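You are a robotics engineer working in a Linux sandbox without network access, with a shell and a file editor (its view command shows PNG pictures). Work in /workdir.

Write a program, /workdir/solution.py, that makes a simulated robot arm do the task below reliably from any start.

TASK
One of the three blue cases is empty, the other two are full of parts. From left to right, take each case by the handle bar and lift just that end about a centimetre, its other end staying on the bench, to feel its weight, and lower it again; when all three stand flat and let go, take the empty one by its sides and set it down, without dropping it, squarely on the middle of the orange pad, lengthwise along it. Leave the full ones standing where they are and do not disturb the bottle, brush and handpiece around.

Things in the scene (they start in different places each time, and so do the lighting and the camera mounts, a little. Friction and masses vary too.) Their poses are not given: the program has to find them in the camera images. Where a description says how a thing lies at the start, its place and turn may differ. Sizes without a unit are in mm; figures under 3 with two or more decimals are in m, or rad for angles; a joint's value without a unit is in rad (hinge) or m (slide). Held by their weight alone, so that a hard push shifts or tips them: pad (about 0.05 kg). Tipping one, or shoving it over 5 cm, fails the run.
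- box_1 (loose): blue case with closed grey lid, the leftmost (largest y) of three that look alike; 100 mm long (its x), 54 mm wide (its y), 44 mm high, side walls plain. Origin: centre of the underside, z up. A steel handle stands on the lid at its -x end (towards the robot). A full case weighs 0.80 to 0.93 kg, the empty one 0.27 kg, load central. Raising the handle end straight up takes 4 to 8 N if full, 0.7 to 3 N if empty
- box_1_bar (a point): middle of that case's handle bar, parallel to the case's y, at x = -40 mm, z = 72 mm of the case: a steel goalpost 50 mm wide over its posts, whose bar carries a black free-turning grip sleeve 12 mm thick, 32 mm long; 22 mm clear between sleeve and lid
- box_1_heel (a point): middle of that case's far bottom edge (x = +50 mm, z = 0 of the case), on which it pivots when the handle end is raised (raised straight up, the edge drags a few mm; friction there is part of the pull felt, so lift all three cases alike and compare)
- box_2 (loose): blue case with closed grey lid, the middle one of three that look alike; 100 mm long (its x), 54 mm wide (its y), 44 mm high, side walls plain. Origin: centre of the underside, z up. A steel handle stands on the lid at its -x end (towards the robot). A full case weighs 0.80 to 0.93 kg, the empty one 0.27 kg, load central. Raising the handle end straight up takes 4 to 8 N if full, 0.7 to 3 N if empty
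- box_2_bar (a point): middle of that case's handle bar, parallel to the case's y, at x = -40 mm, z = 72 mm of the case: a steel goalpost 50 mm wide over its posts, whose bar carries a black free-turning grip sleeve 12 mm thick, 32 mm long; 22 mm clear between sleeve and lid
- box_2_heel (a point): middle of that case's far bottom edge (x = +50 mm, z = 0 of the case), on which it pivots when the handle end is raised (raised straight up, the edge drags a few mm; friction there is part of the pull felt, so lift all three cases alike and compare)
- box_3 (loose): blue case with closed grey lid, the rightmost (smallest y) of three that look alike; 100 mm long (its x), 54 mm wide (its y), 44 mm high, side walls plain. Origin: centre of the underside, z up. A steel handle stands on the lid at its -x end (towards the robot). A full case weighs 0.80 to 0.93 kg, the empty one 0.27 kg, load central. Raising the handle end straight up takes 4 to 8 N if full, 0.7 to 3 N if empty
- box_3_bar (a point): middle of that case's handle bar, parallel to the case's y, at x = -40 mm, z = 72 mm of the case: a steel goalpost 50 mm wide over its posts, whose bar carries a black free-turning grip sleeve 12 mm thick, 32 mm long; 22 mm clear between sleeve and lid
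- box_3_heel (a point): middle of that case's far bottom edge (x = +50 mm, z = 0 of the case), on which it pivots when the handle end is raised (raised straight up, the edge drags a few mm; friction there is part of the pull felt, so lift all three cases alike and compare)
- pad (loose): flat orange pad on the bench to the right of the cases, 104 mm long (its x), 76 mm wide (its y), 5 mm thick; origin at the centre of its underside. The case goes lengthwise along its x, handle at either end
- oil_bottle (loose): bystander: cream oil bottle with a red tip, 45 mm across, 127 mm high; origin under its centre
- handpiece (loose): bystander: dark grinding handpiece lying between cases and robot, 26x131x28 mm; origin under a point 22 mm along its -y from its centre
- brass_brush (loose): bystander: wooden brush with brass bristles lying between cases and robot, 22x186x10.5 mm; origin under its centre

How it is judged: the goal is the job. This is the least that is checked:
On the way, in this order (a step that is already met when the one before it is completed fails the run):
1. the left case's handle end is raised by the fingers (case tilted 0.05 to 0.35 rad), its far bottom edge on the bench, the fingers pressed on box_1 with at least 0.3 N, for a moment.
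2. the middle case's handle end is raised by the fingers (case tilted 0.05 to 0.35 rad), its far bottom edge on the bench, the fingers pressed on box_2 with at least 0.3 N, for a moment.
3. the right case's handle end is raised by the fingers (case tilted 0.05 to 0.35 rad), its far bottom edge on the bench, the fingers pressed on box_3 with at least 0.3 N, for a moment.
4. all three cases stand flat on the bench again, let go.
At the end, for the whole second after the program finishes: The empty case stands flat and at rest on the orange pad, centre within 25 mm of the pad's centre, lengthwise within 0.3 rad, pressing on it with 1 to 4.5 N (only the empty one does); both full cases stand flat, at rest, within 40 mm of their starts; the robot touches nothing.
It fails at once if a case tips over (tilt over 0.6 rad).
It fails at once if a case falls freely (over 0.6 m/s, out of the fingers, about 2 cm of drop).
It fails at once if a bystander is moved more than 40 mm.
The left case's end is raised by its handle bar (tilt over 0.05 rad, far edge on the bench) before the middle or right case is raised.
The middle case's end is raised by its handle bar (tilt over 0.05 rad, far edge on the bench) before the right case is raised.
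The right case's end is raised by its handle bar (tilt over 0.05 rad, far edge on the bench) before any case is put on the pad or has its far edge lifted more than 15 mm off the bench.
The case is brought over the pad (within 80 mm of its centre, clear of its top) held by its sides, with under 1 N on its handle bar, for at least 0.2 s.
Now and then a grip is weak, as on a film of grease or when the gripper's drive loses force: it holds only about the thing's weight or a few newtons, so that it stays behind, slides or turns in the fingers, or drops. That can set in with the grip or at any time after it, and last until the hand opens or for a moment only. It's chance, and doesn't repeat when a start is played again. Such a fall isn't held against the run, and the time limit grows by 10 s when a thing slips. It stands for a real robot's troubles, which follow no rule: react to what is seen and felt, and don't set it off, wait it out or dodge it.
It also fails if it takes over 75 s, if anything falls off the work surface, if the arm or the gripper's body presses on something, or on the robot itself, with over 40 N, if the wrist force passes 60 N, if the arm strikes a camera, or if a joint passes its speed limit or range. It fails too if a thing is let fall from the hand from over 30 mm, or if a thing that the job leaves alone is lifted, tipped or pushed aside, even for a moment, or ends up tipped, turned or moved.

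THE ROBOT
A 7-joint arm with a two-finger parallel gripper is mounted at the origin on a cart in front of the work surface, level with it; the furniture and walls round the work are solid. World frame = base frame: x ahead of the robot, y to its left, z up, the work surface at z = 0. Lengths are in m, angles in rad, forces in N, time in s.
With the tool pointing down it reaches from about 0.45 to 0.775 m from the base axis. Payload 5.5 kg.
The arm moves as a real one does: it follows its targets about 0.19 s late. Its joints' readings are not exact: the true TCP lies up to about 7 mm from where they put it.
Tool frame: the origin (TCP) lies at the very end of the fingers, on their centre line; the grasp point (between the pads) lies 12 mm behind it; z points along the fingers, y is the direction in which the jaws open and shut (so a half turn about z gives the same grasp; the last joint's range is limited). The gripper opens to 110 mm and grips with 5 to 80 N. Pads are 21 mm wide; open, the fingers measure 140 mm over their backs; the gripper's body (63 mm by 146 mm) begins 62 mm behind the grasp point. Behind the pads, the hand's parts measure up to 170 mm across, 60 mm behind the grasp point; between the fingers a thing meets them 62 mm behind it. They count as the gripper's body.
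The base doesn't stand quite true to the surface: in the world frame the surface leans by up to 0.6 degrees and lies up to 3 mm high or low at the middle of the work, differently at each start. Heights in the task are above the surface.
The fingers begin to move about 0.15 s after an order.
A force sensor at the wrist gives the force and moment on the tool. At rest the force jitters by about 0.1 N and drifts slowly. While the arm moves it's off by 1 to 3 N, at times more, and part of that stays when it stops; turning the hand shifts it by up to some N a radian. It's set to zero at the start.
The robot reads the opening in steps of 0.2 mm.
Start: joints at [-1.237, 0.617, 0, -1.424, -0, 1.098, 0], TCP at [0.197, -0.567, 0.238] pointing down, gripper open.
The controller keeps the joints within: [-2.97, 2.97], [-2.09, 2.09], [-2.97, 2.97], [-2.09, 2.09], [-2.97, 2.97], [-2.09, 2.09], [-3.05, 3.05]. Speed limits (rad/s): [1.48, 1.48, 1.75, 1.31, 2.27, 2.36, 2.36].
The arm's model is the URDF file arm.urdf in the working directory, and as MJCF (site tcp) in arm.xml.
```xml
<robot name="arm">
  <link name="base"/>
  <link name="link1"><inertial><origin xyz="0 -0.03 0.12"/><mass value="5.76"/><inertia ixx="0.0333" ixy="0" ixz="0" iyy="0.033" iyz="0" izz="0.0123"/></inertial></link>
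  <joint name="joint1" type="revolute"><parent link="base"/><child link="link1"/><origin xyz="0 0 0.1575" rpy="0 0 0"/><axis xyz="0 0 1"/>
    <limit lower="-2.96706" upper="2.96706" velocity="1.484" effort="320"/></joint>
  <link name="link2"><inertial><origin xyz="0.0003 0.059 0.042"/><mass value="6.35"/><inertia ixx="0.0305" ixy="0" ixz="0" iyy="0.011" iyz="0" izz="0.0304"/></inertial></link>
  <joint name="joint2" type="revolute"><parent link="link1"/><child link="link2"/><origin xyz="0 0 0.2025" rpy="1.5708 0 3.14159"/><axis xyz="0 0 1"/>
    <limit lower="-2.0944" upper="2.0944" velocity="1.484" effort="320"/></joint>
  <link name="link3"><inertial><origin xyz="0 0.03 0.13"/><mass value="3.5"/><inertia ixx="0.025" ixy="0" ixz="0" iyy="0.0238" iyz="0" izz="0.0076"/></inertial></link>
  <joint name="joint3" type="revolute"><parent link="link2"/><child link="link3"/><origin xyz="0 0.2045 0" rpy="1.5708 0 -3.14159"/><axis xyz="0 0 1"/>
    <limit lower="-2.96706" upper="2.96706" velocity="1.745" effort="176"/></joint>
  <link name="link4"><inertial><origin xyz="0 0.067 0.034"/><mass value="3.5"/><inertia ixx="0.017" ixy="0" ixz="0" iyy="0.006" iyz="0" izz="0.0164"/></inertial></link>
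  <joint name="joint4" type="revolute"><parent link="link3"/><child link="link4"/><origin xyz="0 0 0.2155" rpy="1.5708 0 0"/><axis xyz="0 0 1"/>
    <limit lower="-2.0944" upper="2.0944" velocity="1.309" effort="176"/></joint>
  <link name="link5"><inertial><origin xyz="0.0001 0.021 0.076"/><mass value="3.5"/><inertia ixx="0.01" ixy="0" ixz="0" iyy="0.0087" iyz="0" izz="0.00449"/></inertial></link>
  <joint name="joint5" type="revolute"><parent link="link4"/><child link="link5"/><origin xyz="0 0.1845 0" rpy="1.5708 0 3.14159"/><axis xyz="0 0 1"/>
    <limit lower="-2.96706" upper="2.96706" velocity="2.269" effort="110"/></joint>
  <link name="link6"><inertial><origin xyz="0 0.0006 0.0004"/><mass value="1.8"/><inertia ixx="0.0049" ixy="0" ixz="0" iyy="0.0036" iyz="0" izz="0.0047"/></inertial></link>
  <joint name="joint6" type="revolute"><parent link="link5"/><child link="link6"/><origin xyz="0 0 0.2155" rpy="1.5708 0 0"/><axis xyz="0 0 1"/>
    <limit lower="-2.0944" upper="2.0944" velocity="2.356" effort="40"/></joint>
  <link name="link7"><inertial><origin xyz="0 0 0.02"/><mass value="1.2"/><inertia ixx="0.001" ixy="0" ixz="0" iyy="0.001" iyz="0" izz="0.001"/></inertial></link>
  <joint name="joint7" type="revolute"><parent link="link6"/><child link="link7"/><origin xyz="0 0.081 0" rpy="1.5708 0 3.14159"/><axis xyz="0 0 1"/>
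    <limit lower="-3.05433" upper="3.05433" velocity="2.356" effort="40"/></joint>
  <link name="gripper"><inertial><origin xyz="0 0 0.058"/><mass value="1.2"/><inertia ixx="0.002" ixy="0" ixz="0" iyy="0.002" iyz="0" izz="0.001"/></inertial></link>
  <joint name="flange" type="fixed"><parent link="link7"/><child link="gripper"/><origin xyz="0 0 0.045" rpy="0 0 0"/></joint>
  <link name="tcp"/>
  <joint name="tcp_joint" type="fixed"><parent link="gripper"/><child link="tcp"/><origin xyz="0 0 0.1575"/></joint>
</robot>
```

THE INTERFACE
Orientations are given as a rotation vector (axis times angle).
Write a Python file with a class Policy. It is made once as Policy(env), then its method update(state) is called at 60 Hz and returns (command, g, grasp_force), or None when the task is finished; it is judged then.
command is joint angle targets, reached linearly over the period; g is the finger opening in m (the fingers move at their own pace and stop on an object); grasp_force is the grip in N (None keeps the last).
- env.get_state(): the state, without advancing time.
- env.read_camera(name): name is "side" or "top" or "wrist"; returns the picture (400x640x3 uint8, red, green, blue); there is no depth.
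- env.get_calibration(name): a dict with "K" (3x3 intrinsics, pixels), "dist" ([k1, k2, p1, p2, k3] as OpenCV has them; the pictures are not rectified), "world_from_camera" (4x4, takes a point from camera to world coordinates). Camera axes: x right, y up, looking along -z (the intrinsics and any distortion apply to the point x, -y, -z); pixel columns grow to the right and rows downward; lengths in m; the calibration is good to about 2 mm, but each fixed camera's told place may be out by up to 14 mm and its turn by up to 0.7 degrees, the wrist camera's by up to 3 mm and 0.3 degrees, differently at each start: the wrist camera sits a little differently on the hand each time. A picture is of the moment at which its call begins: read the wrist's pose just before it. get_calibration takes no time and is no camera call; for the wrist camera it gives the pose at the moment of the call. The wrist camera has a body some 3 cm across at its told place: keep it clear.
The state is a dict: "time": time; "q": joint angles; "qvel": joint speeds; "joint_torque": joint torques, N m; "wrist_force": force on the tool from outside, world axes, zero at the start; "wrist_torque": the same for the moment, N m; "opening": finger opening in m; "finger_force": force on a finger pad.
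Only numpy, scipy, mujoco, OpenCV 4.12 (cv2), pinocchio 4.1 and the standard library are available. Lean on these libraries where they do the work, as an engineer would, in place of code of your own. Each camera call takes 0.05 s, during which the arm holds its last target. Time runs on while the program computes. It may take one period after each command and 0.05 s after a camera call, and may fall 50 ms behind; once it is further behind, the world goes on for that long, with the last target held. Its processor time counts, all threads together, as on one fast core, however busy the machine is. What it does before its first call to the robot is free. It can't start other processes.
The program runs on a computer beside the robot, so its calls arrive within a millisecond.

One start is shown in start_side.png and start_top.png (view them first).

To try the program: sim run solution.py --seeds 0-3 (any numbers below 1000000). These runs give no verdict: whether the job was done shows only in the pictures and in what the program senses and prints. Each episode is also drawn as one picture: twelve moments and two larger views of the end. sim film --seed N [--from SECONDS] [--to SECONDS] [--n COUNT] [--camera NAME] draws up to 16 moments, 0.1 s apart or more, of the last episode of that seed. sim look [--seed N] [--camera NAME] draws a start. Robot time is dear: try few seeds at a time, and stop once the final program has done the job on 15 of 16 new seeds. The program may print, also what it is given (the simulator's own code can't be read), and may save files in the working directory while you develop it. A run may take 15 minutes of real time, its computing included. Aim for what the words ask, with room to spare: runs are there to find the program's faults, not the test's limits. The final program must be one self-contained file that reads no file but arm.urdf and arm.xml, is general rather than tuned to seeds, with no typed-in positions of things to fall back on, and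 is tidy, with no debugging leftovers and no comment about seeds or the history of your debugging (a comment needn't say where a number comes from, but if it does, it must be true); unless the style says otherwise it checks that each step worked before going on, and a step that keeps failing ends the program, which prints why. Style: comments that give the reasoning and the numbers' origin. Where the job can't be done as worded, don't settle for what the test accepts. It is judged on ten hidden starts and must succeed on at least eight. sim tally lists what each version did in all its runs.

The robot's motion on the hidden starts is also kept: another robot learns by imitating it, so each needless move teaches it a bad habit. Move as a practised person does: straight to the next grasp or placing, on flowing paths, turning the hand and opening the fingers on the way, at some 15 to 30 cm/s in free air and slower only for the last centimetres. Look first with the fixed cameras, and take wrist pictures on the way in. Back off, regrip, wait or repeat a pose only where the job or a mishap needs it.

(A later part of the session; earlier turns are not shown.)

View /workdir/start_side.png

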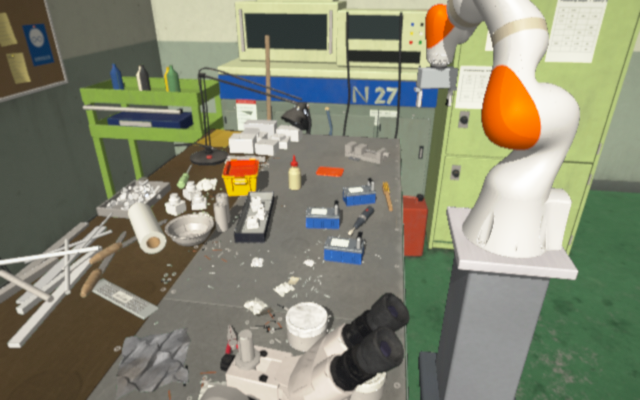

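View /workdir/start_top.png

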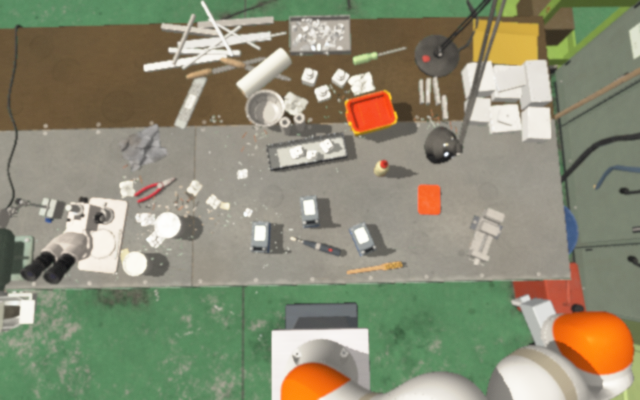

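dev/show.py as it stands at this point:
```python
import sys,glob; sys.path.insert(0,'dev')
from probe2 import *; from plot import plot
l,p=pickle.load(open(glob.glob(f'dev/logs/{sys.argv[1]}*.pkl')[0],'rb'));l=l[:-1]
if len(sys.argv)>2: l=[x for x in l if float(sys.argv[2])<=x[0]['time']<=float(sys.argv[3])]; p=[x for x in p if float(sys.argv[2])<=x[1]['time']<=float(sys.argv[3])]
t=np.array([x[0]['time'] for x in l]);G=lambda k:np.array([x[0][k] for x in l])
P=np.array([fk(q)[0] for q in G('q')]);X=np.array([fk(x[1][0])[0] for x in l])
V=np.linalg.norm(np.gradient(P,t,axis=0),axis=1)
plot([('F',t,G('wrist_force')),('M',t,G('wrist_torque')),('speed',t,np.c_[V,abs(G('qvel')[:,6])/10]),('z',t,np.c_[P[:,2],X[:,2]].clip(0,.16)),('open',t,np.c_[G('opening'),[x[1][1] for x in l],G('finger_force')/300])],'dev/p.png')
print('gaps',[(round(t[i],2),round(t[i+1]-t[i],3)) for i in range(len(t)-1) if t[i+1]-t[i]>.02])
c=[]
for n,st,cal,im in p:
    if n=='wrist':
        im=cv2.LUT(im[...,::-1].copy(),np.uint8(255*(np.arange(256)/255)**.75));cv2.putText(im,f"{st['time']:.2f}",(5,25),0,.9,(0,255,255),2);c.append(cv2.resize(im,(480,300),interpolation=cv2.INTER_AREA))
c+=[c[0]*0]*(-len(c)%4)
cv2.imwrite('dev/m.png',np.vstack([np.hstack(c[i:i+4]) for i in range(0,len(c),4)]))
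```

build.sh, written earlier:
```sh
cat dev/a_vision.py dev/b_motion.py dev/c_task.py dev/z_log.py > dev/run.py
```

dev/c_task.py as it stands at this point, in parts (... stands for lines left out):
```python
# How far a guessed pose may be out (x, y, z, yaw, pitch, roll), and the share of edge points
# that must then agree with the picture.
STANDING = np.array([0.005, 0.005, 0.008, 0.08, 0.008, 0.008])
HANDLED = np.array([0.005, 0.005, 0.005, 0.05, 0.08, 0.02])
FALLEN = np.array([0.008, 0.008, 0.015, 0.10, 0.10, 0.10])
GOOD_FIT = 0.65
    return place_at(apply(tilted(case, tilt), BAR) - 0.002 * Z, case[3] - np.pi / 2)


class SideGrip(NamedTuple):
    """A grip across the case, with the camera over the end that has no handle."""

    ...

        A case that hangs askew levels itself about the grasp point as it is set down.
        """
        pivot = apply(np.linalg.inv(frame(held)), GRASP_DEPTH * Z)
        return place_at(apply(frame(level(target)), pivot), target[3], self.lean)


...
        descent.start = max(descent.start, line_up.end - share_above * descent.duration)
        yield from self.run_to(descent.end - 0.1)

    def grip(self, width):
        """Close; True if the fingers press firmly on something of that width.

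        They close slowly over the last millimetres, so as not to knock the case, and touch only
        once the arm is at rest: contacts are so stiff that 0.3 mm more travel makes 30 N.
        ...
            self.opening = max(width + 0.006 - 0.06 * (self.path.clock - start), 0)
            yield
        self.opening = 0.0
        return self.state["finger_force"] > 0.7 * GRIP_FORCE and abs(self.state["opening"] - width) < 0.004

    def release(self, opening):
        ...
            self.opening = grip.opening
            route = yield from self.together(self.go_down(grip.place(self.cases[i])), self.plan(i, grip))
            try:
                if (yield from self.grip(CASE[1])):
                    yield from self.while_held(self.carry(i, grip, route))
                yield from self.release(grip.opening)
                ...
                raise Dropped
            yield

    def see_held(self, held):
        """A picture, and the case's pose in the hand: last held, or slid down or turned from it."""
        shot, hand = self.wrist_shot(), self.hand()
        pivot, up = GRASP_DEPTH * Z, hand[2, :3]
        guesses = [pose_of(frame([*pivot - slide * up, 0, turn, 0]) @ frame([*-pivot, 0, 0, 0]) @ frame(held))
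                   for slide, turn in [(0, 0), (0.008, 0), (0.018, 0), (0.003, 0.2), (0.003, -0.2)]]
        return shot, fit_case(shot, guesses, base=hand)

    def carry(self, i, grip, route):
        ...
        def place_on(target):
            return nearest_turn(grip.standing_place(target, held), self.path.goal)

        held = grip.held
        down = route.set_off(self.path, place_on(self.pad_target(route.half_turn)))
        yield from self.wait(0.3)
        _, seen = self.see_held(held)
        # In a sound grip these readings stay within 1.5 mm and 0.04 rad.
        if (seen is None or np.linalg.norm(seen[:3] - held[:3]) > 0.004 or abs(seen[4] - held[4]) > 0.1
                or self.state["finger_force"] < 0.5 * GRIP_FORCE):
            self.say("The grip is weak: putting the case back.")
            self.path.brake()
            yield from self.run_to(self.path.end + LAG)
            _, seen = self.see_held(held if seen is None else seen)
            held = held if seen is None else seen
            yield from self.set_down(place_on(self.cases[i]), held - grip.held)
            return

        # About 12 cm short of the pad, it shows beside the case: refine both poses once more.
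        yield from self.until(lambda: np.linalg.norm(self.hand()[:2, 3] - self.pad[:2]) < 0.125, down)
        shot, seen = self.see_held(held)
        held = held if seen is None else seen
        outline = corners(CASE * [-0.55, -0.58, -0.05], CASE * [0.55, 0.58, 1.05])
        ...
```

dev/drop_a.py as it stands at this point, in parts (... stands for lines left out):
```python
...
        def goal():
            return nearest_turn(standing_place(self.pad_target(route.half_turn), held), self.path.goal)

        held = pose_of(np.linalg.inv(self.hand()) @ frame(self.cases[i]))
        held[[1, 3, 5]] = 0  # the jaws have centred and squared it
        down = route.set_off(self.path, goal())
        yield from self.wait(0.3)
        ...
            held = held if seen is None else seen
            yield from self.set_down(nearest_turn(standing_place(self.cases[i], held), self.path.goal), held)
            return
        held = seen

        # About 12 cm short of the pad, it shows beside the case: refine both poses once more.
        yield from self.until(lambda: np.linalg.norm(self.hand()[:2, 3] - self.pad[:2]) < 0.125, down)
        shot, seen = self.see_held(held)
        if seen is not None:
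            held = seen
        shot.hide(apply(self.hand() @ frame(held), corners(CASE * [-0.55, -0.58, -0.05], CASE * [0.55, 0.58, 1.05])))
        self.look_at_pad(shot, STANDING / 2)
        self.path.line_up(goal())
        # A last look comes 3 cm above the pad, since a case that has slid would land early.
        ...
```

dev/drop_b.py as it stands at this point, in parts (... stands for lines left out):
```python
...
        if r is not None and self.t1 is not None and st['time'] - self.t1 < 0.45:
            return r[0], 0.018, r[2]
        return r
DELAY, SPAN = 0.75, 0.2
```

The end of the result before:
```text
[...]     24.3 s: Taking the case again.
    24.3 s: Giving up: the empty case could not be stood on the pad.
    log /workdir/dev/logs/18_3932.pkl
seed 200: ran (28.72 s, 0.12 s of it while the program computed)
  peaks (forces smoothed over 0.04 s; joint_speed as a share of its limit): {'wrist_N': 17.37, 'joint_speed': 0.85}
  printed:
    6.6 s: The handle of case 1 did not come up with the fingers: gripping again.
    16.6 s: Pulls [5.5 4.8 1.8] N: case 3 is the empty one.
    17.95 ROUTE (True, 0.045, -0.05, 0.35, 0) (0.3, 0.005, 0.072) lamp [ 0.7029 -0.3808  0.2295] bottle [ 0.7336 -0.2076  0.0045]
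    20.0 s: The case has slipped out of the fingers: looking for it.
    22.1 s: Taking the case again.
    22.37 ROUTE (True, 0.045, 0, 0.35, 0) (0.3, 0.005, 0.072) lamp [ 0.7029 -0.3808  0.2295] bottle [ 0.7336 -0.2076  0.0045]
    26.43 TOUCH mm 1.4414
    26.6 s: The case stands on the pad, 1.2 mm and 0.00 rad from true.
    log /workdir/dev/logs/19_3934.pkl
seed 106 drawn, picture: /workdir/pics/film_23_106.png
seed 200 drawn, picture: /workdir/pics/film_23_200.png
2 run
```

```bash
cd /workdir; sed -n '4,12p' dev/logs/18_*.txt; tail -n 24 dev/logs/18_*.txt; python3 dev/show.py 18_ 18 30
```

View /workdir/dev/m.png

View /workdir/dev/p.png

```text
3.81 case [ 0.5955  0.2592  0.0062 -0.1492 -0.0027  0.0011] 0.80 d [-7.39  5.88  5.4  -0.05 -0.    0.  ]
3.81 case [ 0.5955  0.2592  0.0062 -0.1492 -0.0021  0.0013] 0.80 d [-2.43  0.4   5.42 -0.05 -0.    0.  ]
5.67 case [ 0.6044  0.2581  0.0067 -0.1448  0.0108  0.004 ] 0.97 d [ 8.55 -0.96 -5.37  0.   -0.11  0.  ]
5.67 TILT 0.0135
6.31 case [ 0.5956  0.2596  0.0061 -0.149  -0.0027  0.0002] 0.45 d [ 0.09  0.41 -0.1   0.   -0.   -0.  ]
6.31 case [ 0.6047  0.258   0.0068 -0.1494 -0.0037  0.0019] 0.99 d [-1.32 -1.15  0.66 -0.   -0.    0.  ]
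6.31 The handle of case 1 did not come up with the fingers: gripping again.
7.99 case [ 0.6061  0.258   0.0116 -0.1484  0.1049  0.0019] 0.99 d [ 1.02  0.05 -1.04  0.   -0.01  0.  ]
7.99 TILT 0.1087
19.18 pad_ [ 0.4511 -0.375   0.0003 -0.5976 -0.0004  0.0016] 0.86 d [-2.97  0.2  -0.46 -0.   -0.    0.  ]
19.24 The case has slipped out of the fingers: looking for it.
19.69 case [ 0.4713 -0.2722  0.0003 -0.5557  0.      0.    ] 0.00 d [0. 0. 0. 0. 0. 0.]
19.69 case [ 0.5025 -0.2228  0.0003  1.7752  0.      0.    ] 0.00 d [0. 0. 0. 0. 0. 0.]
19.69 case [ 0.4976 -0.1993  0.0003  4.9168  0.      0.    ] 0.00 d [0. 0. 0. 0. 0. 0.]
19.69 case [ 0.4427 -0.2722  0.0003 -3.3933  0.      0.    ] 0.00 d [0. 0. 0. 0. 0. 0.]
19.69 case [ 0.4195 -0.2662  0.0003 -0.2517  0.      0.    ] 0.00 d [0. 0. 0. 0. 0. 0.]
19.69 case [ 0.5281 -0.3164 -0.     -3.7348 -0.018   0.0154] 0.14 d [-0.41  0.   -0.37 -0.04 -0.02  0.02]
19.69 case [ 0.5081 -0.3037  0.0003 -0.5557  0.      0.    ] 0.00 d [0. 0. 0. 0. 0. 0.]
20.69 case [ 0.4818 -0.2734  0.0166 -0.53   -0.0425  0.0207] 0.25 d [10.49 -1.28 16.23  0.03 -0.04  0.02]
20.69 case [ 0.5021 -0.2368  0.0071 -3.6748  0.0185  0.2126] 0.80 d [ -3.04 -11.44   6.75  -0.08   0.02   0.21]
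20.69 case [ 0.4814 -0.2246  0.0068 -0.5355 -0.0179 -0.2118] 0.94 d [-2.11 -9.76  6.47 -0.08 -0.02 -0.21]
21.27 case [ 0.4809 -0.2248  0.0075 -0.5326 -0.0151 -0.2153] 0.93 d [-0.59 -0.17  0.73  0.    0.   -0.  ]
21.27 Taking the case again.
21.66 ROUTE (False, 0.045, 0, 0.35, 0) (0, 0, 0.072) lamp [ 0.7013 -0.3709  0.2277] bottle [ 0.707  -0.1584  0.0027]
22.48 case [ 0.4803 -0.2245  0.0071 -0.5317 -0.0123 -0.2109] 1.00 d [-0.54  0.29 -0.49  0.    0.    0.  ]
22.48 Taking the case again.
22.86 ROUTE (False, 0.045, 0, 0.35, 0) (0, 0, 0.072) lamp [ 0.7013 -0.3709  0.2277] bottle [ 0.707  -0.1584  0.0027]
23.41 case [ 0.4804 -0.2243  0.0069 -0.532  -0.0139 -0.2075] 1.00 d [ 0.11  0.2  -0.1  -0.   -0.    0.  ]
23.41 Taking the case again.
23.79 ROUTE (False, 0.045, 0, 0.35, 0) (0, 0, 0.072) lamp [ 0.7013 -0.3709  0.2277] bottle [ 0.707  -0.1584  0.0027]
24.34 case [ 0.4805 -0.2241  0.0069 -0.5312 -0.0146 -0.2047] 1.00 d [ 0.11  0.19 -0.07  0.   -0.    0.  ]
24.34 Taking the case again.
24.34 Giving up: the empty case could not be stood on the pad.
gaps [(np.float64(18.38), np.float64(0.067)), (np.float64(19.18), np.float64(0.067)), (np.float64(19.69), np.float64(0.067)), (np.float64(20.69), np.float64(0.067)), (np.float64(21.28), np.float64(0.067)), (np.float64(22.48), np.float64(0.067)), (np.float64(23.41), np.float64(0.067))]
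```

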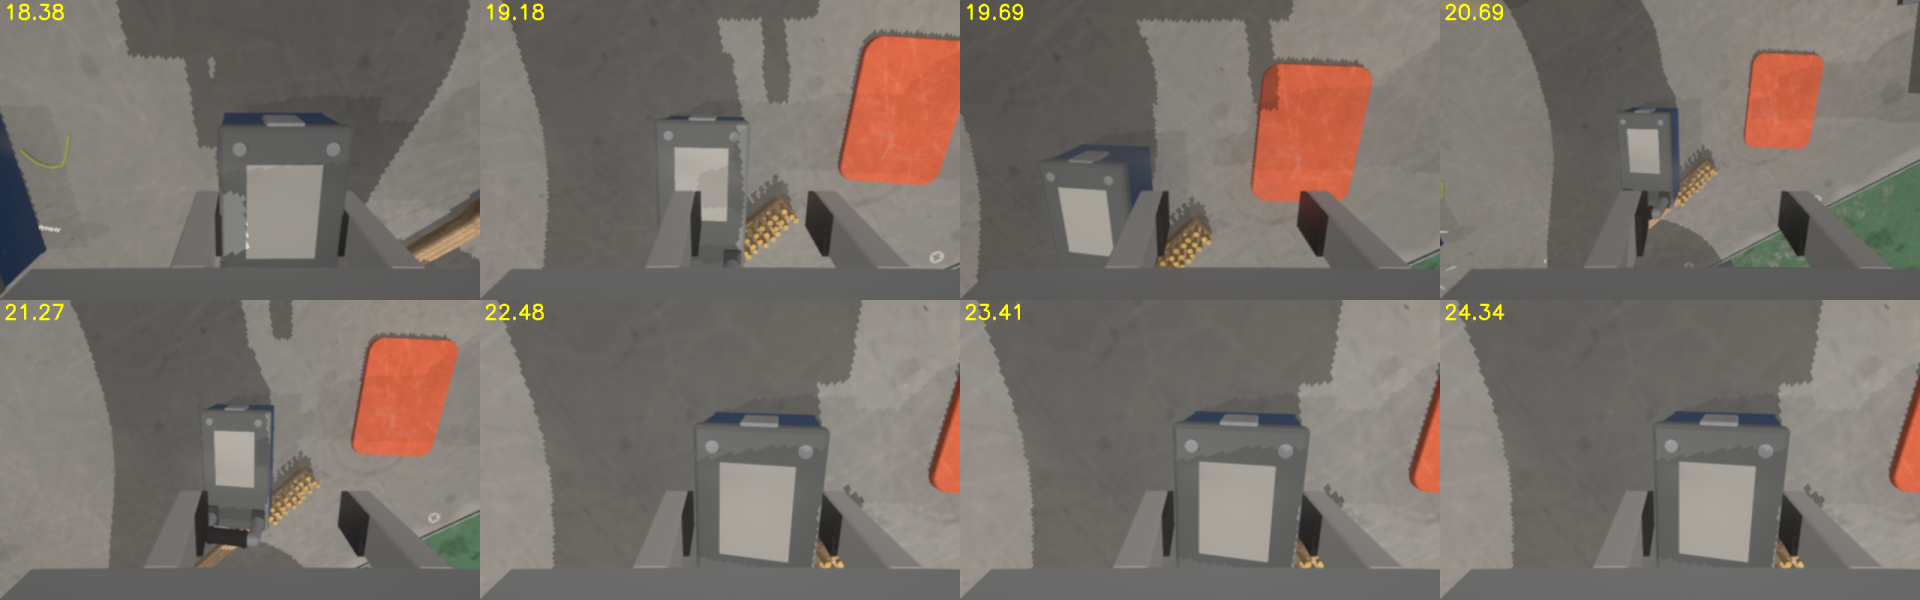

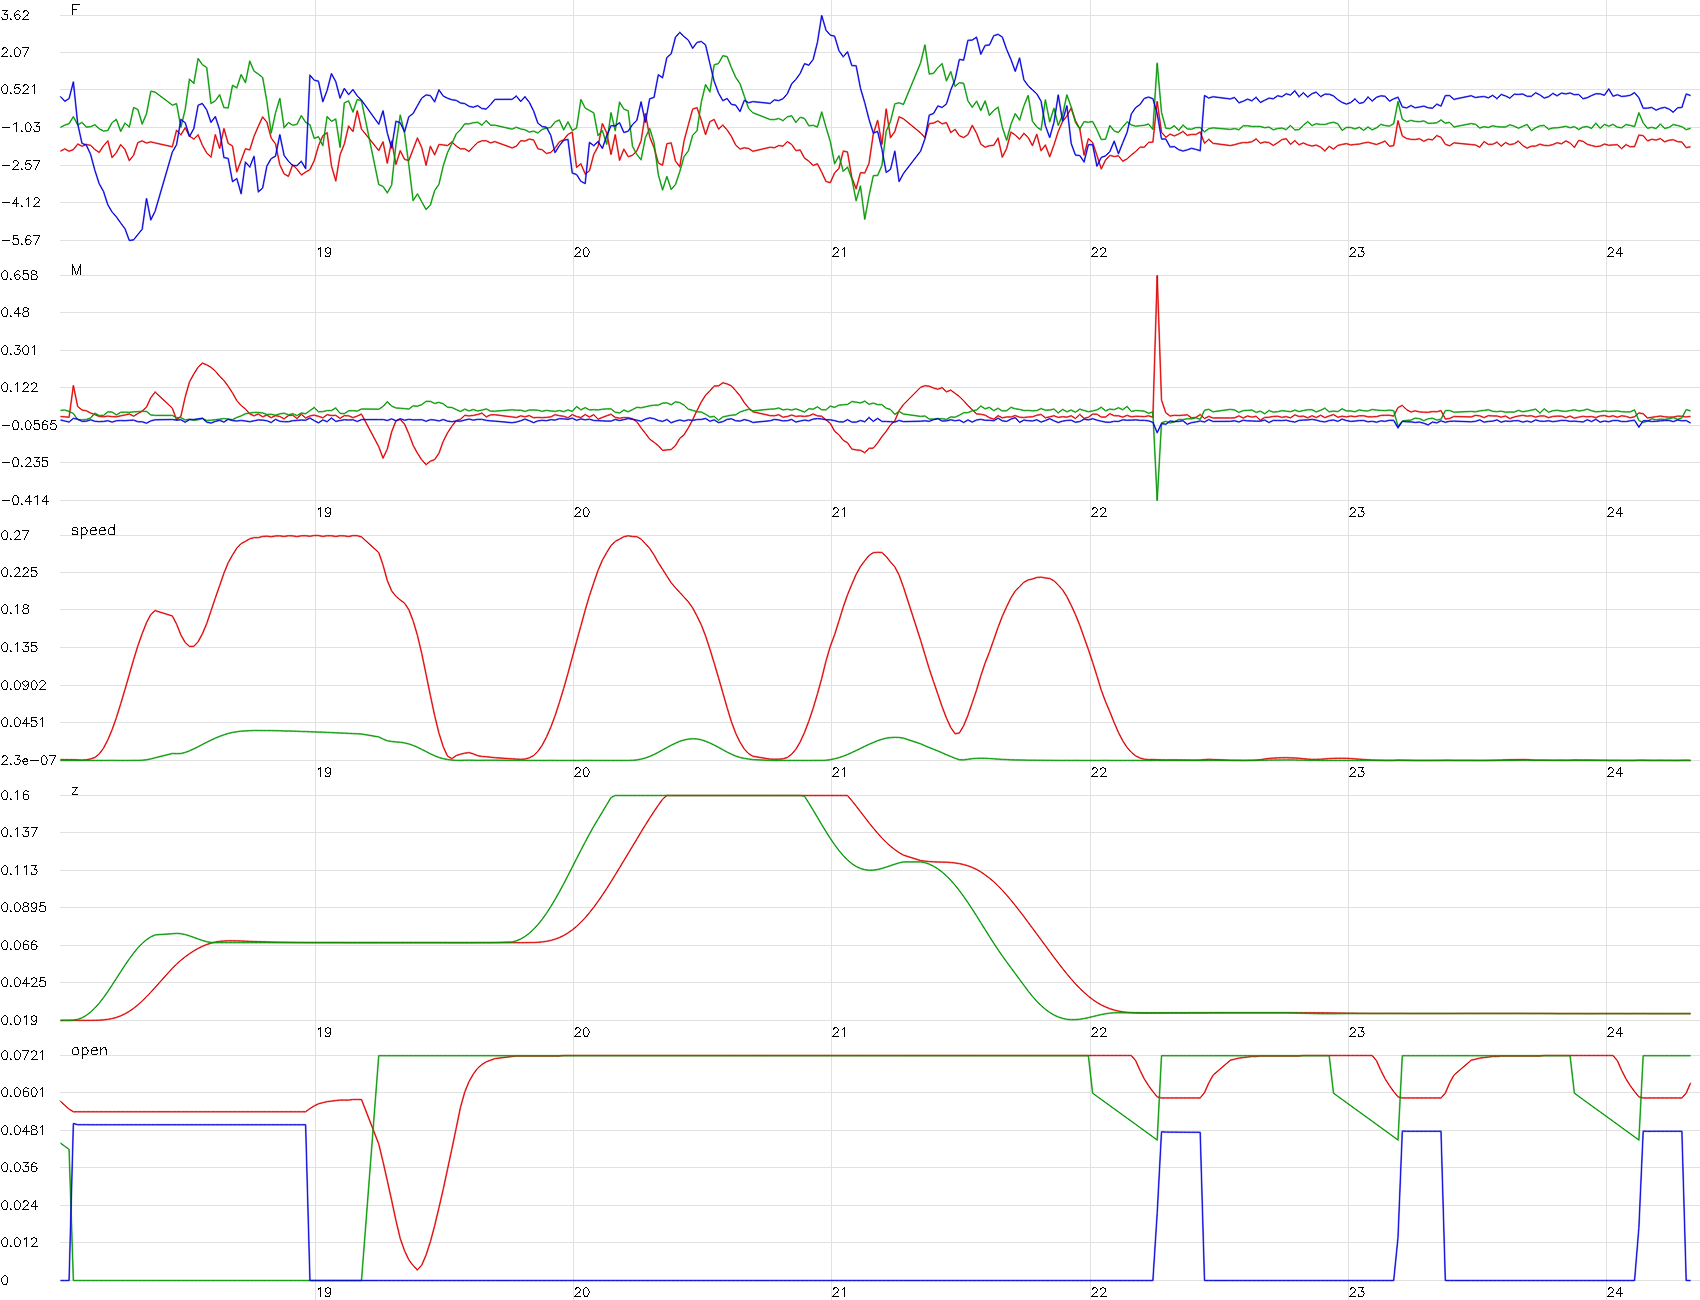

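```bash
cd /workdir; python3 - <<'E'
def sub(s,a,b):
    assert s.count(a)==1,(s.count(a),a); return s.replace(a,b)
s=open('/workdir/dev/c_task.py').read()
s=sub(s,'''    def grip(self, width):
        """Close; True if the fingers press firmly on something of that width.
''','''    def grip(self, width, extra=0.0):
        """Close; True if the fingers press firmly on something of that width, or up to extra more.
''')
s=sub(s,'''        return self.state["finger_force"] > 0.7 * GRIP_FORCE and abs(self.state["opening"] - width) < 0.004''','''        return (self.state["finger_force"] > 0.7 * GRIP_FORCE
                and -0.004 < self.state["opening"] - width < 0.004 + extra)''')
s=sub(s,'''                if (yield from self.grip(CASE[1])):''','''                # A case that has fallen onto something lies rolled, and is wider between the pads.
                if (yield from self.grip(CASE[1], extra=FINGER_PAD_LENGTH * abs(self.cases[i][5]))):''')
s=sub(s,'''        pivot = apply(np.linalg.inv(frame(held)), GRASP_DEPTH * Z)
        return place_at(apply(frame(level(target)), pivot), target[3], self.lean)''','''        return place_at(apply(frame(level(target)), gripped_point(held)), target[3], self.lean)''')
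s=sub(s,'''class SideGrip(''','''def gripped_point(held):
    """The point of the case that lies between the pads, from the case's pose in the hand."""
    return apply(np.linalg.inv(frame(held)), GRASP_DEPTH * Z)


class SideGrip(''')
s=sub(s,'''    def see_held(self, held):
        """A picture, and the case's pose in the hand: last held, or slid down or turned from it."""''','''    def see_held(self, held, grip):
        """A picture, and the case's pose in the hand: as last held, slid, turned, or squared up."""''')
s=sub(s,"fit_case(shot, guesses, base=hand)","fit_case(shot, guesses + [grip.held], base=hand)")
s=s.replace("self.see_held(held)","self.see_held(held, grip)").replace("self.see_held(held if seen is None else seen)","self.see_held(held if seen is None else seen, grip)")
s=sub(s,"        held = grip.held\n","        held = pose_of(np.linalg.inv(self.hand()) @ frame(self.cases[i]))\n")
s=sub(s,'''        # In a sound grip these readings stay within 1.5 mm and 0.04 rad.
        if (seen is None or np.linalg.norm(seen[:3] - held[:3]) > 0.004 or abs(seen[4] - held[4]) > 0.1
                or self.state["finger_force"] < 0.5 * GRIP_FORCE):''','''        # In a sound grip the case seems to move by up to 2 mm and 0.03 rad, which is the fits' error.
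        if (seen is None or np.linalg.norm((gripped_point(seen) - gripped_point(held))[::2]) > 0.004
                or abs(seen[4] - held[4]) > 0.1 or self.state["finger_force"] < 0.5 * GRIP_FORCE):''')
s=sub(s,'''            return

        # About 12 cm''','''            return
        held = seen

        # About 12 cm''')
s=sub(s,"HANDLED = np.array([0.005, 0.005, 0.005, 0.05, 0.08, 0.02])","HANDLED = np.array([0.005, 0.005, 0.005, 0.05, 0.08, 0.03])")
open('/workdir/dev/c_task.py','w').write(s)
E
sh dev/build.sh; (cat dev/run.py dev/drop.txt; echo "DELAY, SPAN = 0.75, 0.2") > dev/drop_b.py; sim run dev/drop_b.py --seeds 106; tail -n 14 dev/logs/20_*.txt; cat dev/a_vision.py dev/b_motion.py dev/c_task.py > solution.py; awk 'length>110' solution.py | wc -l; wc -l solution.py
```

```bash
cd /workdir; sed -n 1,400p solution.py
```

```bash
cd /workdir; sed -n '400,760p' solution.py
```

```bash
cd /workdir; sed -n '760,1200p' solution.py
```

```text
seed 106: ran (23.92 s, 0.08 s of it while the program computed)
  peaks (forces smoothed over 0.04 s; joint_speed as a share of its limit): {'wrist_N': 11.21, 'joint_speed': 0.72}
  printed:
    13.4 s: Pulls [5.2 5.4 2.5] N: case 3 is the empty one.
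    15.03 ROUTE (False, 0.045, 0, 0.35, 0) (0, 0, 0.072) lamp [ 0.7013 -0.3709  0.2276] bottle [ 0.707  -0.1584  0.0026]
    16.9 s: The case has slipped out of the fingers: looking for it.
    18.9 s: Taking the case again.
    19.32 ROUTE (False, 0.045, 0, 0.35, 0) (0, 0, 0.072) lamp [ 0.7013 -0.3709  0.2276] bottle [ 0.707  -0.1584  0.0026]
    21.67 TOUCH mm 4.7587
    21.9 s: The case stands on the pad, 2.6 mm and 0.02 rad from true.
    log /workdir/dev/logs/20_4021.pkl
seed 106 drawn, picture: /workdir/pics/film_24_106.png
1 run
18.35 case [ 0.4781 -0.2721  0.0074 -0.5307 -0.028   0.003 ] 0.25 d [ 6.79  0.15  7.04  0.03 -0.03  0.  ]
18.35 case [ 0.5021 -0.2368  0.0071 -3.6741  0.0179  0.2121] 0.80 d [ -3.05 -11.37   6.75  -0.08   0.02   0.21]
18.35 case [ 0.4814 -0.2246  0.0068 -0.5344 -0.0178 -0.2115] 0.94 d [-2.1  -9.72  6.49 -0.08 -0.02 -0.21]
18.93 case [ 0.4808 -0.2248  0.0076 -0.5318 -0.0152 -0.2154] 0.93 d [-0.6  -0.19  0.73  0.    0.   -0.  ]
18.93 Taking the case again.
19.32 ROUTE (False, 0.045, 0, 0.35, 0) (0, 0, 0.072) lamp [ 0.7013 -0.3709  0.2276] bottle [ 0.707  -0.1584  0.0026]
20.25 case [-0.     -0.006  -0.0166 -0.0006 -0.0171 -0.2081] 1.00 d [-0.45  0.2  -0.47 -0.   -0.    0.01]
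20.55 case [ 0.0001 -0.0059 -0.0168 -0.0004 -0.0184 -0.2046] 1.00 d [ 0.06  0.12 -0.13  0.   -0.    0.  ]
20.55 pad_ [ 0.451  -0.375   0.0002 -0.5977 -0.0004  0.0019] 0.84 d [ 0.    0.01 -0.11 -0.   -0.    0.  ]
20.55 pad_ [ 0.4511 -0.375   0.0003 -0.5978 -0.0004  0.0021] 0.84 d [-1.94 -2.26 -0.07 -0.   -0.    0.  ]
20.98 case [-0.0001 -0.0058 -0.0168 -0.0017 -0.0155 -0.2036] 0.98 d [-0.17  0.04 -0.02 -0.    0.    0.  ]
21.67 TOUCH mm 4.7587
21.87 case [ 0.4502 -0.3769  0.0068 -0.6151 -0.0142 -0.0123] 1.00 d [-0.81 -1.95  1.5  -0.02 -0.01 -0.01]
21.87 The case stands on the pad, 2.6 mm and 0.02 rad from true.
8
1182 solution.py
```

```text
"""Weigh three cases by their handle bars, then put the empty one on the orange pad.

The fixed cameras give a rough map; wrist pictures taken on the way in refine each target.
Each handle is raised along the arc about the case's heel, so that nothing is dragged, and
the cases are compared by the moment about that heel. Every grip is watched by camera and
force, since any of them may be weak.

Units are m, rad, N and s. A thing's pose is (x, y, z, yaw, pitch, roll). The hand's place is
(x, y, z, yaw, lean): its TCP, the bearing of its camera side, and how far it leans to that side
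from pointing straight down.
"""
import itertools
from collections import deque
from typing import NamedTuple

import cv2
import mujoco
import numpy as np
from scipy.ndimage import gaussian_filter1d
from scipy.optimize import least_squares
from scipy.spatial.transform import Rotation

cv2.setNumThreads(1)  # processor time counts over all threads

# Sizes from the task description, in each thing's own frame.
CASE = np.array([0.100, 0.054, 0.044])
BAR = np.array([-0.040, 0.0, 0.072])
HEEL = np.array([0.050, 0.0, 0.0])
SLEEVE_RADIUS = 0.006
PAD = np.array([0.104, 0.076, 0.005])
BOTTLE_RADIUS, BOTTLE_HEIGHT = 0.0225, 0.127
FINGER_HALF_WIDTH, FINGER_THICKNESS = 0.0105, 0.015
GRASP_DEPTH = 0.012  # TCP to grasp point
PALM_DEPTH = 0.072  # TCP to the nearest parts of the gripper's body
PALM_HALF = np.array([0.0315, 0.085])

# Measured in wrist pictures: the white label on each lid, the black finger pads, and the
# rounding of the orange pad's edges.
LABEL_CENTRE = np.array([0.012, 0.0, 0.044])
LABEL_HALF = np.array([0.023, 0.016])
FINGER_PAD_LENGTH, FINGER_PAD_THICKNESS = 0.026, 0.003
PAD_EDGE_RADIUS = 0.0025
# Measured in the fixed cameras' pictures: the head of the desk lamp that hangs over the bench.
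LAMP_RADIUS = 0.055

X, Y, Z = np.eye(3)


class Failure(Exception):
    """A step could not be done; the message says why."""


def wrap(angle):
    return (angle + np.pi) % (2 * np.pi) - np.pi


def frame(pose):
    """4x4 transform of a pose. A positive pitch raises a case's handle end."""
    T = np.eye(4)
    T[:3, :3] = Rotation.from_euler("ZYX", pose[3:]).as_matrix()
    T[:3, 3] = pose[:3]
    return T


def pose_of(T):
    return np.r_[T[:3, 3], Rotation.from_matrix(T[:3, :3]).as_euler("ZYX")]


def apply(T, points):
    return points @ T[:3, :3].T + T[:3, 3]


def corners(low, high):
    return np.array([[x, y, z] for x in (low[0], high[0]) for y in (low[1], high[1])
                     for z in (low[2], high[2])])


# ------------------------------------------------------------------------------ vision

CHANNELS = {"grey": (1 / 3, 1 / 3, 1 / 3), "blue": (-1, 0, 1), "orange": (1, -1, 0)}  # mixes of R, G, B


class Shot:
    """A picture with its camera geometry; blur is the scale, in pixels, at which to seek edges."""

    def __init__(self, rgb, calibration, blur=1.0):
        self.rgb, self.blur = rgb.astype(np.float32), blur
        self.K, self.dist = calibration["K"], calibration["dist"]
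        self.T = calibration["world_from_camera"] @ np.diag([1.0, -1, -1, 1])  # OpenCV's axes
        self.hidden = np.zeros(rgb.shape[:2], np.uint8)
        self.channels = {name: cv2.transform(self.rgb, np.float32([mix])) for name, mix in CHANNELS.items()}

    @property
    def eye(self):
        return self.T[:3, 3]

    def project(self, points):
        local = (np.atleast_2d(points) - self.eye) @ self.T[:3, :3]
        return cv2.projectPoints(local, np.zeros(3), np.zeros(3), self.K, self.dist)[0][:, 0]

    def on_plane(self, pixels, z):
        """Where the pixels' rays meet the level plane at height z."""
        flat = cv2.undistortPoints(np.float64(pixels).reshape(-1, 1, 2), self.K, self.dist)[:, 0]
        rays = np.c_[flat, np.ones(len(flat))] @ self.T[:3, :3].T
        return self.eye + rays * ((z - self.eye[2]) / rays[:, 2:])

    def plan_view(self, image, origin, step, size):
        """The image laid on the level plane through origin; columns run along x, rows along y."""
        homography = self.T[:3, :3].T @ np.c_[step * X, step * Y, origin - self.eye]
        maps = cv2.initUndistortRectifyMap(self.K, self.dist, np.linalg.inv(homography), np.eye(3),
                                           tuple(int(n) for n in size), cv2.CV_32FC1)
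        return cv2.remap(image, *maps, cv2.INTER_LINEAR, borderMode=cv2.BORDER_REPLICATE)

    def hide(self, points):
        """Mark what the convex body spanned by the points covers, so no edge is sought there."""
        cv2.fillConvexPoly(self.hidden, cv2.convexHull(np.int32(self.project(points))), 1)

    def sees(self, pixels, border=0):
        limit = np.array(self.hidden.shape[::-1]) - 1
        column, row = np.clip(np.int32(pixels), 0, limit).T
        inside = ((pixels >= border) & (pixels <= limit - border)).all(axis=1)
        return inside & (self.hidden[row, column] == 0)


class Edge:
    """Points along a straight model edge, with the side on which a channel is brighter."""

    def __init__(self, start, end, brighter, channel, count):
        self.points = np.linspace(start, end, count)
        self.along = np.tile((end - start) / np.linalg.norm(end - start), (count, 1))
        self.brighter = np.tile(brighter, (count, 1))
        self.mix = np.tile(CHANNELS[channel], (count, 1))


def rectangle_sides(half):
    """(outward direction, midpoint, half-length vector) of each side of a level rectangle."""
    return [(sign * out, sign * out * half[i], along * half[1 - i])
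            for i, (out, along) in enumerate([(X, Y), (Y, X)]) for sign in (1, -1)]


def case_edges(eye):
    """The case's edges seen from eye (case frame). The lid's rim is left out: it is bench grey."""
    edges = [Edge(LABEL_CENTRE + mid - 0.88 * run, LABEL_CENTRE + mid + 0.88 * run, -out, "grey", 14)
             for out, mid, run in rectangle_sides(LABEL_HALF)]
    flank = np.cross(Y, BAR - eye)
    flank /= np.linalg.norm(flank)
    for out in (flank, -flank):  # the sleeve's outline, short of its collars
        mid = BAR + SLEEVE_RADIUS * out
        edges.append(Edge(mid - 0.010 * Y, mid + 0.010 * Y, out, "grey", 8))
    for out, mid, run in rectangle_sides(CASE / 2):
        if (eye - mid) @ out > 0.12 * eye[2]:  # enough of this blue wall shows to find its foot
            edges.append(Edge(mid - 0.9 * run, mid + 0.9 * run, Z, "blue", 16))
    return edges


def pad_edges(eye):
    """The pad's outline from eye (pad frame), short of its round corners.

    On each side the line of sight grazes a rounded edge: the lower if that side faces the eye.
    """
    edges = []
    for out, mid, run in rectangle_sides(PAD / 2):
        height = PAD_EDGE_RADIUS if (eye - mid) @ out > 0 else PAD[2] - PAD_EDGE_RADIUS
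        axis = mid - PAD_EDGE_RADIUS * out + height * Z
        normal = np.cross(run, axis - eye)
        mid = axis + PAD_EDGE_RADIUS * np.sign(normal @ out) * normal / np.linalg.norm(normal)
        edges.append(Edge(mid - 0.7 * run, mid + 0.7 * run, -out, "orange", 16))
    return edges


def finger_edges(opening):
    """Outline of the open fingers' black pads, in the tool frame (the camera is on its -x side)."""
    edges = []
    for out in (Y, -Y):
        near, far = (out * opening / 2 + side * FINGER_HALF_WIDTH * X for side in (-1, 1))
        back = near + out * FINGER_PAD_THICKNESS
        edges += [Edge(near + 0.002 * X, far - 0.002 * X, Z, "grey", 12),
                  Edge(far - 0.003 * Z, far - (FINGER_PAD_LENGTH - 0.003) * Z, X, "grey", 12),
                  Edge(back - 0.003 * Z, back - (FINGER_PAD_LENGTH - 0.003) * Z, out, "grey", 12)]
    return edges


def snap(shot, points, along, brighter, mix, reach):
    """Search across each projected edge point, within reach pixels, for a step of the right sign.

    Steps count relative to the local brightness, so they weigh alike in light and in shadow.
    Returns the pixels found, the edge normals there, and which points were visible and found.
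    """
    pixels = shot.project(points)
    normal = (shot.project(points + 1e-3 * along) - pixels) @ [[0, 1], [-1, 0]]
    normal /= np.linalg.norm(normal, axis=1, keepdims=True)
    normal *= np.sign(((shot.project(points + 1e-3 * brighter) - pixels) * normal).sum(1))[:, None]
    rim = int(3 * shot.blur)  # extra samples for the filter
    offsets = np.arange(-reach - 1, reach + 2)
    span = np.arange(offsets[0] - rim, offsets[-1] + rim + 1)
    colours = cv2.remap(shot.rgb, np.float32(pixels[:, None] + span[:, None] * normal[:, None]), None,
                        cv2.INTER_LINEAR, borderMode=cv2.BORDER_REPLICATE)

    def filtered(profiles, order):
        return gaussian_filter1d(profiles, shot.blur, order=order)[:, rim:-rim]

    # Blur mixes light, not pixel values, so a step is placed on their squares (gamma of about 2).
    slope = filtered((colours ** 2 * mix[:, None]).sum(axis=2), 1)
    step = 2.5 * shot.blur * filtered((colours * mix[:, None]).sum(axis=2), 1)
    contrast = np.minimum(step / (filtered(colours.mean(axis=2), 0) + 8), 0.5)
    peak = (slope[:, 1:-1] >= slope[:, :-2]) & (slope[:, 1:-1] > slope[:, 2:])
    merit = peak * contrast[:, 1:-1]
    rows, best = np.arange(len(points)), np.argmax(merit * np.exp(-0.5 * (offsets[1:-1] / reach) ** 2), axis=1)
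    before, at, after = (slope[rows, best + k] for k in range(3))
    shift = offsets[best + 1] + 0.5 * (after - before) / np.maximum(2 * at - before - after, 1e-3)
    visible = shot.sees(pixels, border=reach + 2)
    return pixels + shift[:, None] * normal, normal, visible, visible & (merit[rows, best] > 0.15)


def fit_edges(shot, edges_from, guess, sigma, reaches=(8, 4, 3), base=np.eye(4)):
    """Fit a pose (given in the frame base) to a picture; sigma is how far guess may be out.

    Returns the pose and the share of the visible edge points that agree with it to a pixel.
    """
    change = np.zeros(6)  # in units of sigma
    for reach in reaches:
        T = base @ frame(guess + change * sigma)
        edges = edges_from(apply(np.linalg.inv(T), shot.eye))
        points, along, brighter, mix = (np.concatenate([getattr(edge, name) for edge in edges])
                                            for name in ("points", "along", "brighter", "mix"))
        pixels, normal, visible, found = snap(shot, apply(T, points), along @ T[:3, :3].T,
                                              brighter @ T[:3, :3].T, mix, reach)
        if found.sum() < 20:
            return guess, 0.0

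        def misfit(change):
            seen = shot.project(apply(base @ frame(guess + change * sigma), points[found]))
            return ((seen - pixels[found]) * normal[found]).sum(1)

        def residuals(change):
            # A Cauchy loss on the edge points only: shadows and crumbs make false edges.
            error, scale = misfit(change), reach / 5
            return np.r_[np.sign(error) * scale * np.sqrt(np.log1p((error / scale) ** 2)), change]

        change = least_squares(residuals, change, method="lm", ftol=1e-3, max_nfev=60).x
    return guess + change * sigma, (np.abs(misfit(change)) < 1).sum() / visible.sum()


class PlanGrid:
    """Log brightness on a level grid about centre, to test a pattern at all its points at once.

    A contrast in log brightness is the same in light and in shadow.
    """

    def __init__(self, shot, centre, half, step):
        self.step, self.border = step, int(0.08 / step)
        self.count = np.int32(2 * np.asarray(half) / step) + 1
        self.corner = centre - np.r_[half, 0]
        image = np.where(shot.hidden, np.nan, np.log(8 + shot.channels["grey"]))
        self.view = shot.plan_view(image, self.corner - self.border * step * (X + Y), step,
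                                   self.count + 2 * self.border)

    def contrast(self, pairs, enough):
        """From -1 to 1: how well the (brighter, darker) pairs of offsets hold at each grid point.

        A pair hidden by the hand counts mildly in favour, so as not to push a match off its place.
        """
        total = 0
        for pair in np.int32(np.round(pairs / self.step)) + self.border:
            bright, dark = (self.view[j:j + self.count[1], i:i + self.count[0]] for i, j, _ in pair)
            mark = np.tanh((bright - dark) / enough)
            total = total + np.where(np.isnan(mark), 0.28, mark)
        return total / len(pairs)

    def point(self, i, j):
        return self.corner + self.step * np.array([i, j, 0])


def search_cases(shot, centre, half, yaws, step, gap, label_contrast):
    """Score upright case poses within half (x, y) of centre; yield (score, pose), best first.

    The score, 1 at most, asks for a label brighter than the lid on all four sides (sampled gap
    either side of its rim) and for a sleeve darker than the lid.
    """
    lid, bar = (PlanGrid(shot, centre + z * Z, half, step) for z in (CASE[2], BAR[2]))
    tests = [(lid, [(LABEL_CENTRE + mid + t * run - gap * out, LABEL_CENTRE + mid + t * run + gap * out)
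                    for t in (-0.65, 0, 0.65)], label_contrast)
             for out, mid, run in rectangle_sides(LABEL_HALF)]
    tests.append((bar, [(BAR + t * Y + 0.014 * X, BAR + t * Y) for t in (-0.009, 0, 0.009)], 0.8))
    marks = np.array([[grid.contrast(apply(frame([0, 0, 0, yaw, 0, 0]), np.array(pairs)), enough)
                       for grid, pairs, enough in tests] for yaw in yaws])
    scores = (marks.mean(axis=1) + marks.min(axis=1) + marks[:, -1]) / 3
    score, turn = scores.max(axis=0), scores.argmax(axis=0)
    while score.max() > 0.3:
        _, best, _, (i, j) = cv2.minMaxLoc(score)
        yield best, np.r_[lid.point(i, j) - CASE[2] * Z, yaws[turn[j, i]], 0, 0]
        cv2.circle(score, (i, j), int(0.07 / step), 0, -1)  # no other case can be this near


def blobs(mask):
    return [c[:, 0] for c in cv2.findContours(np.uint8(mask), cv2.RETR_EXTERNAL, cv2.CHAIN_APPROX_NONE)[0]]


def find_cases(top, side):
    """The three cases, left to right: lid patterns from above, backed by blue in the side view."""
    rated = []
    # The search covers all that the arm reaches ahead of it, with handles towards the robot.
    for score, pose in search_cases(top, np.array([0.58, 0, 0]), (0.22, 0.55), np.linspace(-1, 1, 21),
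                                    step=0.003, gap=0.0045, label_contrast=0.15):
        # The box is widened as the cameras disagree. Haze can pale the blue, so it has no veto.
        box = corners(CASE * [-0.5, -0.5, 0] - 0.012, CASE * [0.5, 0.5, 1] + 0.012)
        region = np.zeros_like(side.hidden)
        cv2.fillConvexPoly(region, cv2.convexHull(np.int32(side.project(apply(frame(pose), box)))), 1)
        if region.any():
            low, high = np.percentile(side.channels["blue"][region > 0], [30, 93])
            score += 0.2 * min((high - low) / 30, 1)
        rated.append((score, pose))
    cases = [pose for score, pose in sorted(rated, key=lambda entry: -entry[0])[:3] if score > 0.55]
    if len(cases) < 3:
        raise Failure(f"the fixed cameras show only {len(cases)} of the three cases")
    return sorted(cases, key=lambda pose: -pose[1])


def orange_patches(shot):
    """Outlines of what is orange and thicker than the brush's handle."""
    orange = np.uint8(shot.channels["orange"] > 0.45 * shot.channels["grey"] + 5)
    return blobs(cv2.morphologyEx(orange, cv2.MORPH_OPEN, np.ones((5, 5), np.uint8)))


def find_pad(shot):
    """The orange patch within reach that has the pad's size (a bin is orange too), or None."""
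    best, least = None, 0.03
    for outline in orange_patches(shot):
        centre, size, angle = cv2.minAreaRect(np.float32(shot.on_plane(outline, PAD[2])[:, :2]))
        error = np.abs(np.sort(size)[::-1] - PAD[:2]).sum()
        if error < least and centre[0] > 0.25 and np.hypot(*centre) < 0.85:
            yaw = np.radians(angle) + (np.pi / 2 if size[1] > size[0] else 0)
            best, least = np.r_[centre, 0, wrap(2 * yaw) / 2, 0, 0], error
    return best


def find_bottle(top, side):
    """The bottle's foot, or None: a small red spot that is red above cream in the side view."""
    red, green, blue = cv2.split(side.rgb)
    slack = np.ones((25, 25), np.uint8)  # pixels by which the fixed cameras may disagree
    cap = cv2.dilate(np.uint8((red > 1.6 * green) & (red > 50)), slack)
    cream = (green > 1.12 * blue) & (green < 2 * blue) & (np.abs(red - green) < 0.15 * green)
    cream = cv2.dilate(cv2.blur(np.float32(cream), (7, 13)), slack)
    red, green, _ = cv2.split(top.rgb)
    best, most = None, 0.5
    for outline in blobs((red > 1.5 * green) & (red > 50)):
        point = top.on_plane(outline.mean(axis=0), 0.85 * BOTTLE_HEIGHT)[0]
        pixels = side.project([point, point * [1, 1, 0.4]])
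        if 8 <= len(outline) <= 50 and point[0] > 0.35 and np.hypot(*point[:2]) < 0.9 and side.sees(pixels).all():
            (cap_column, cap_row), (column, row) = np.int32(pixels)
            if cap[cap_row, cap_column] and cream[row, column] > most:
                best, most = point * [1, 1, 0], cream[row, column]
    return best


def find_lamp(top, side, pad):
    """Centre of the lamp head if it hangs near the pad, else None.

    From above it is a disc darker than its surroundings nearly all round, which no shadow is.
    Its height is where that line of sight is darkest in the side view.
    """
    grid = PlanGrid(top, pad[:3] + 0.12 * X + 0.2 * Z, (0.16, 0.22), 0.004)  # over and beyond the pad
    spokes = [LAMP_RADIUS * np.array([np.cos(a), np.sin(a), 0]) for a in np.arange(16) * np.pi / 8]
    score = grid.contrast(np.array([(1.25 * spoke, 0.75 * spoke) for spoke in spokes]), 0.3)
    _, best, _, cell = cv2.minMaxLoc(score)
    if best < 0.65:
        return None
    pixel = top.project(grid.point(*cell))
    sight = np.array([top.on_plane(pixel, z)[0] for z in np.arange(0.10, 0.35, 0.005)])
    # Both cameras see the pad close by, which tells by how many pixels they disagree.
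    misses = [outline.mean(axis=0) - side.project(pad[:3] + PAD[2] * Z)[0] for outline in orange_patches(side)]
    miss = min([miss for miss in misses if np.linalg.norm(miss) < 16], key=np.linalg.norm, default=0)
    brightness = cv2.remap(cv2.blur(side.rgb.max(axis=2), (19, 19)), np.float32(side.project(sight) + miss)[None],
                           None, cv2.INTER_LINEAR, borderMode=cv2.BORDER_REPLICATE)
    return sight[brightness.argmin()]


# ------------------------------------------------------------------------------ motion

PERIOD = 1 / 60
# Fitted to recorded moves: 0.095 s of the arm's 0.19 s lag is a first-order lag. Leading the
# target by that much velocity cancels it, so the arm comes to rest without a long tail.
LEAD, LAG = 0.095, 0.09
SPEED, ACCELERATION = 0.27, 1.2  # of the TCP in free air
TURN_SPEED = 1.7  # of joint 7
JOINT_SPEED_LIMITS = np.array([1.48, 1.48, 1.75, 1.31, 2.27, 2.36, 2.36])
NEAREST_REACH = 0.47  # paths stay this far from the base axis; the arm's reach ends near 0.45
TOOL_FROM_HAND = np.diag([-1.0, 1, -1, 1])  # the hand frame has x towards the camera and z up


def place_at(point, yaw, lean=0.0):
    """The hand's place that has its grasp point at point."""
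    return np.r_[apply(frame([*point, yaw, lean, 0]), -GRASP_DEPTH * Z), yaw, lean]


def wrist_turn(place):
    """Joint 7's angle with the hand down and the elbow upright: the yaw joint 1 does not give."""
    return np.arctan2(place[1], place[0]) - place[3]
```

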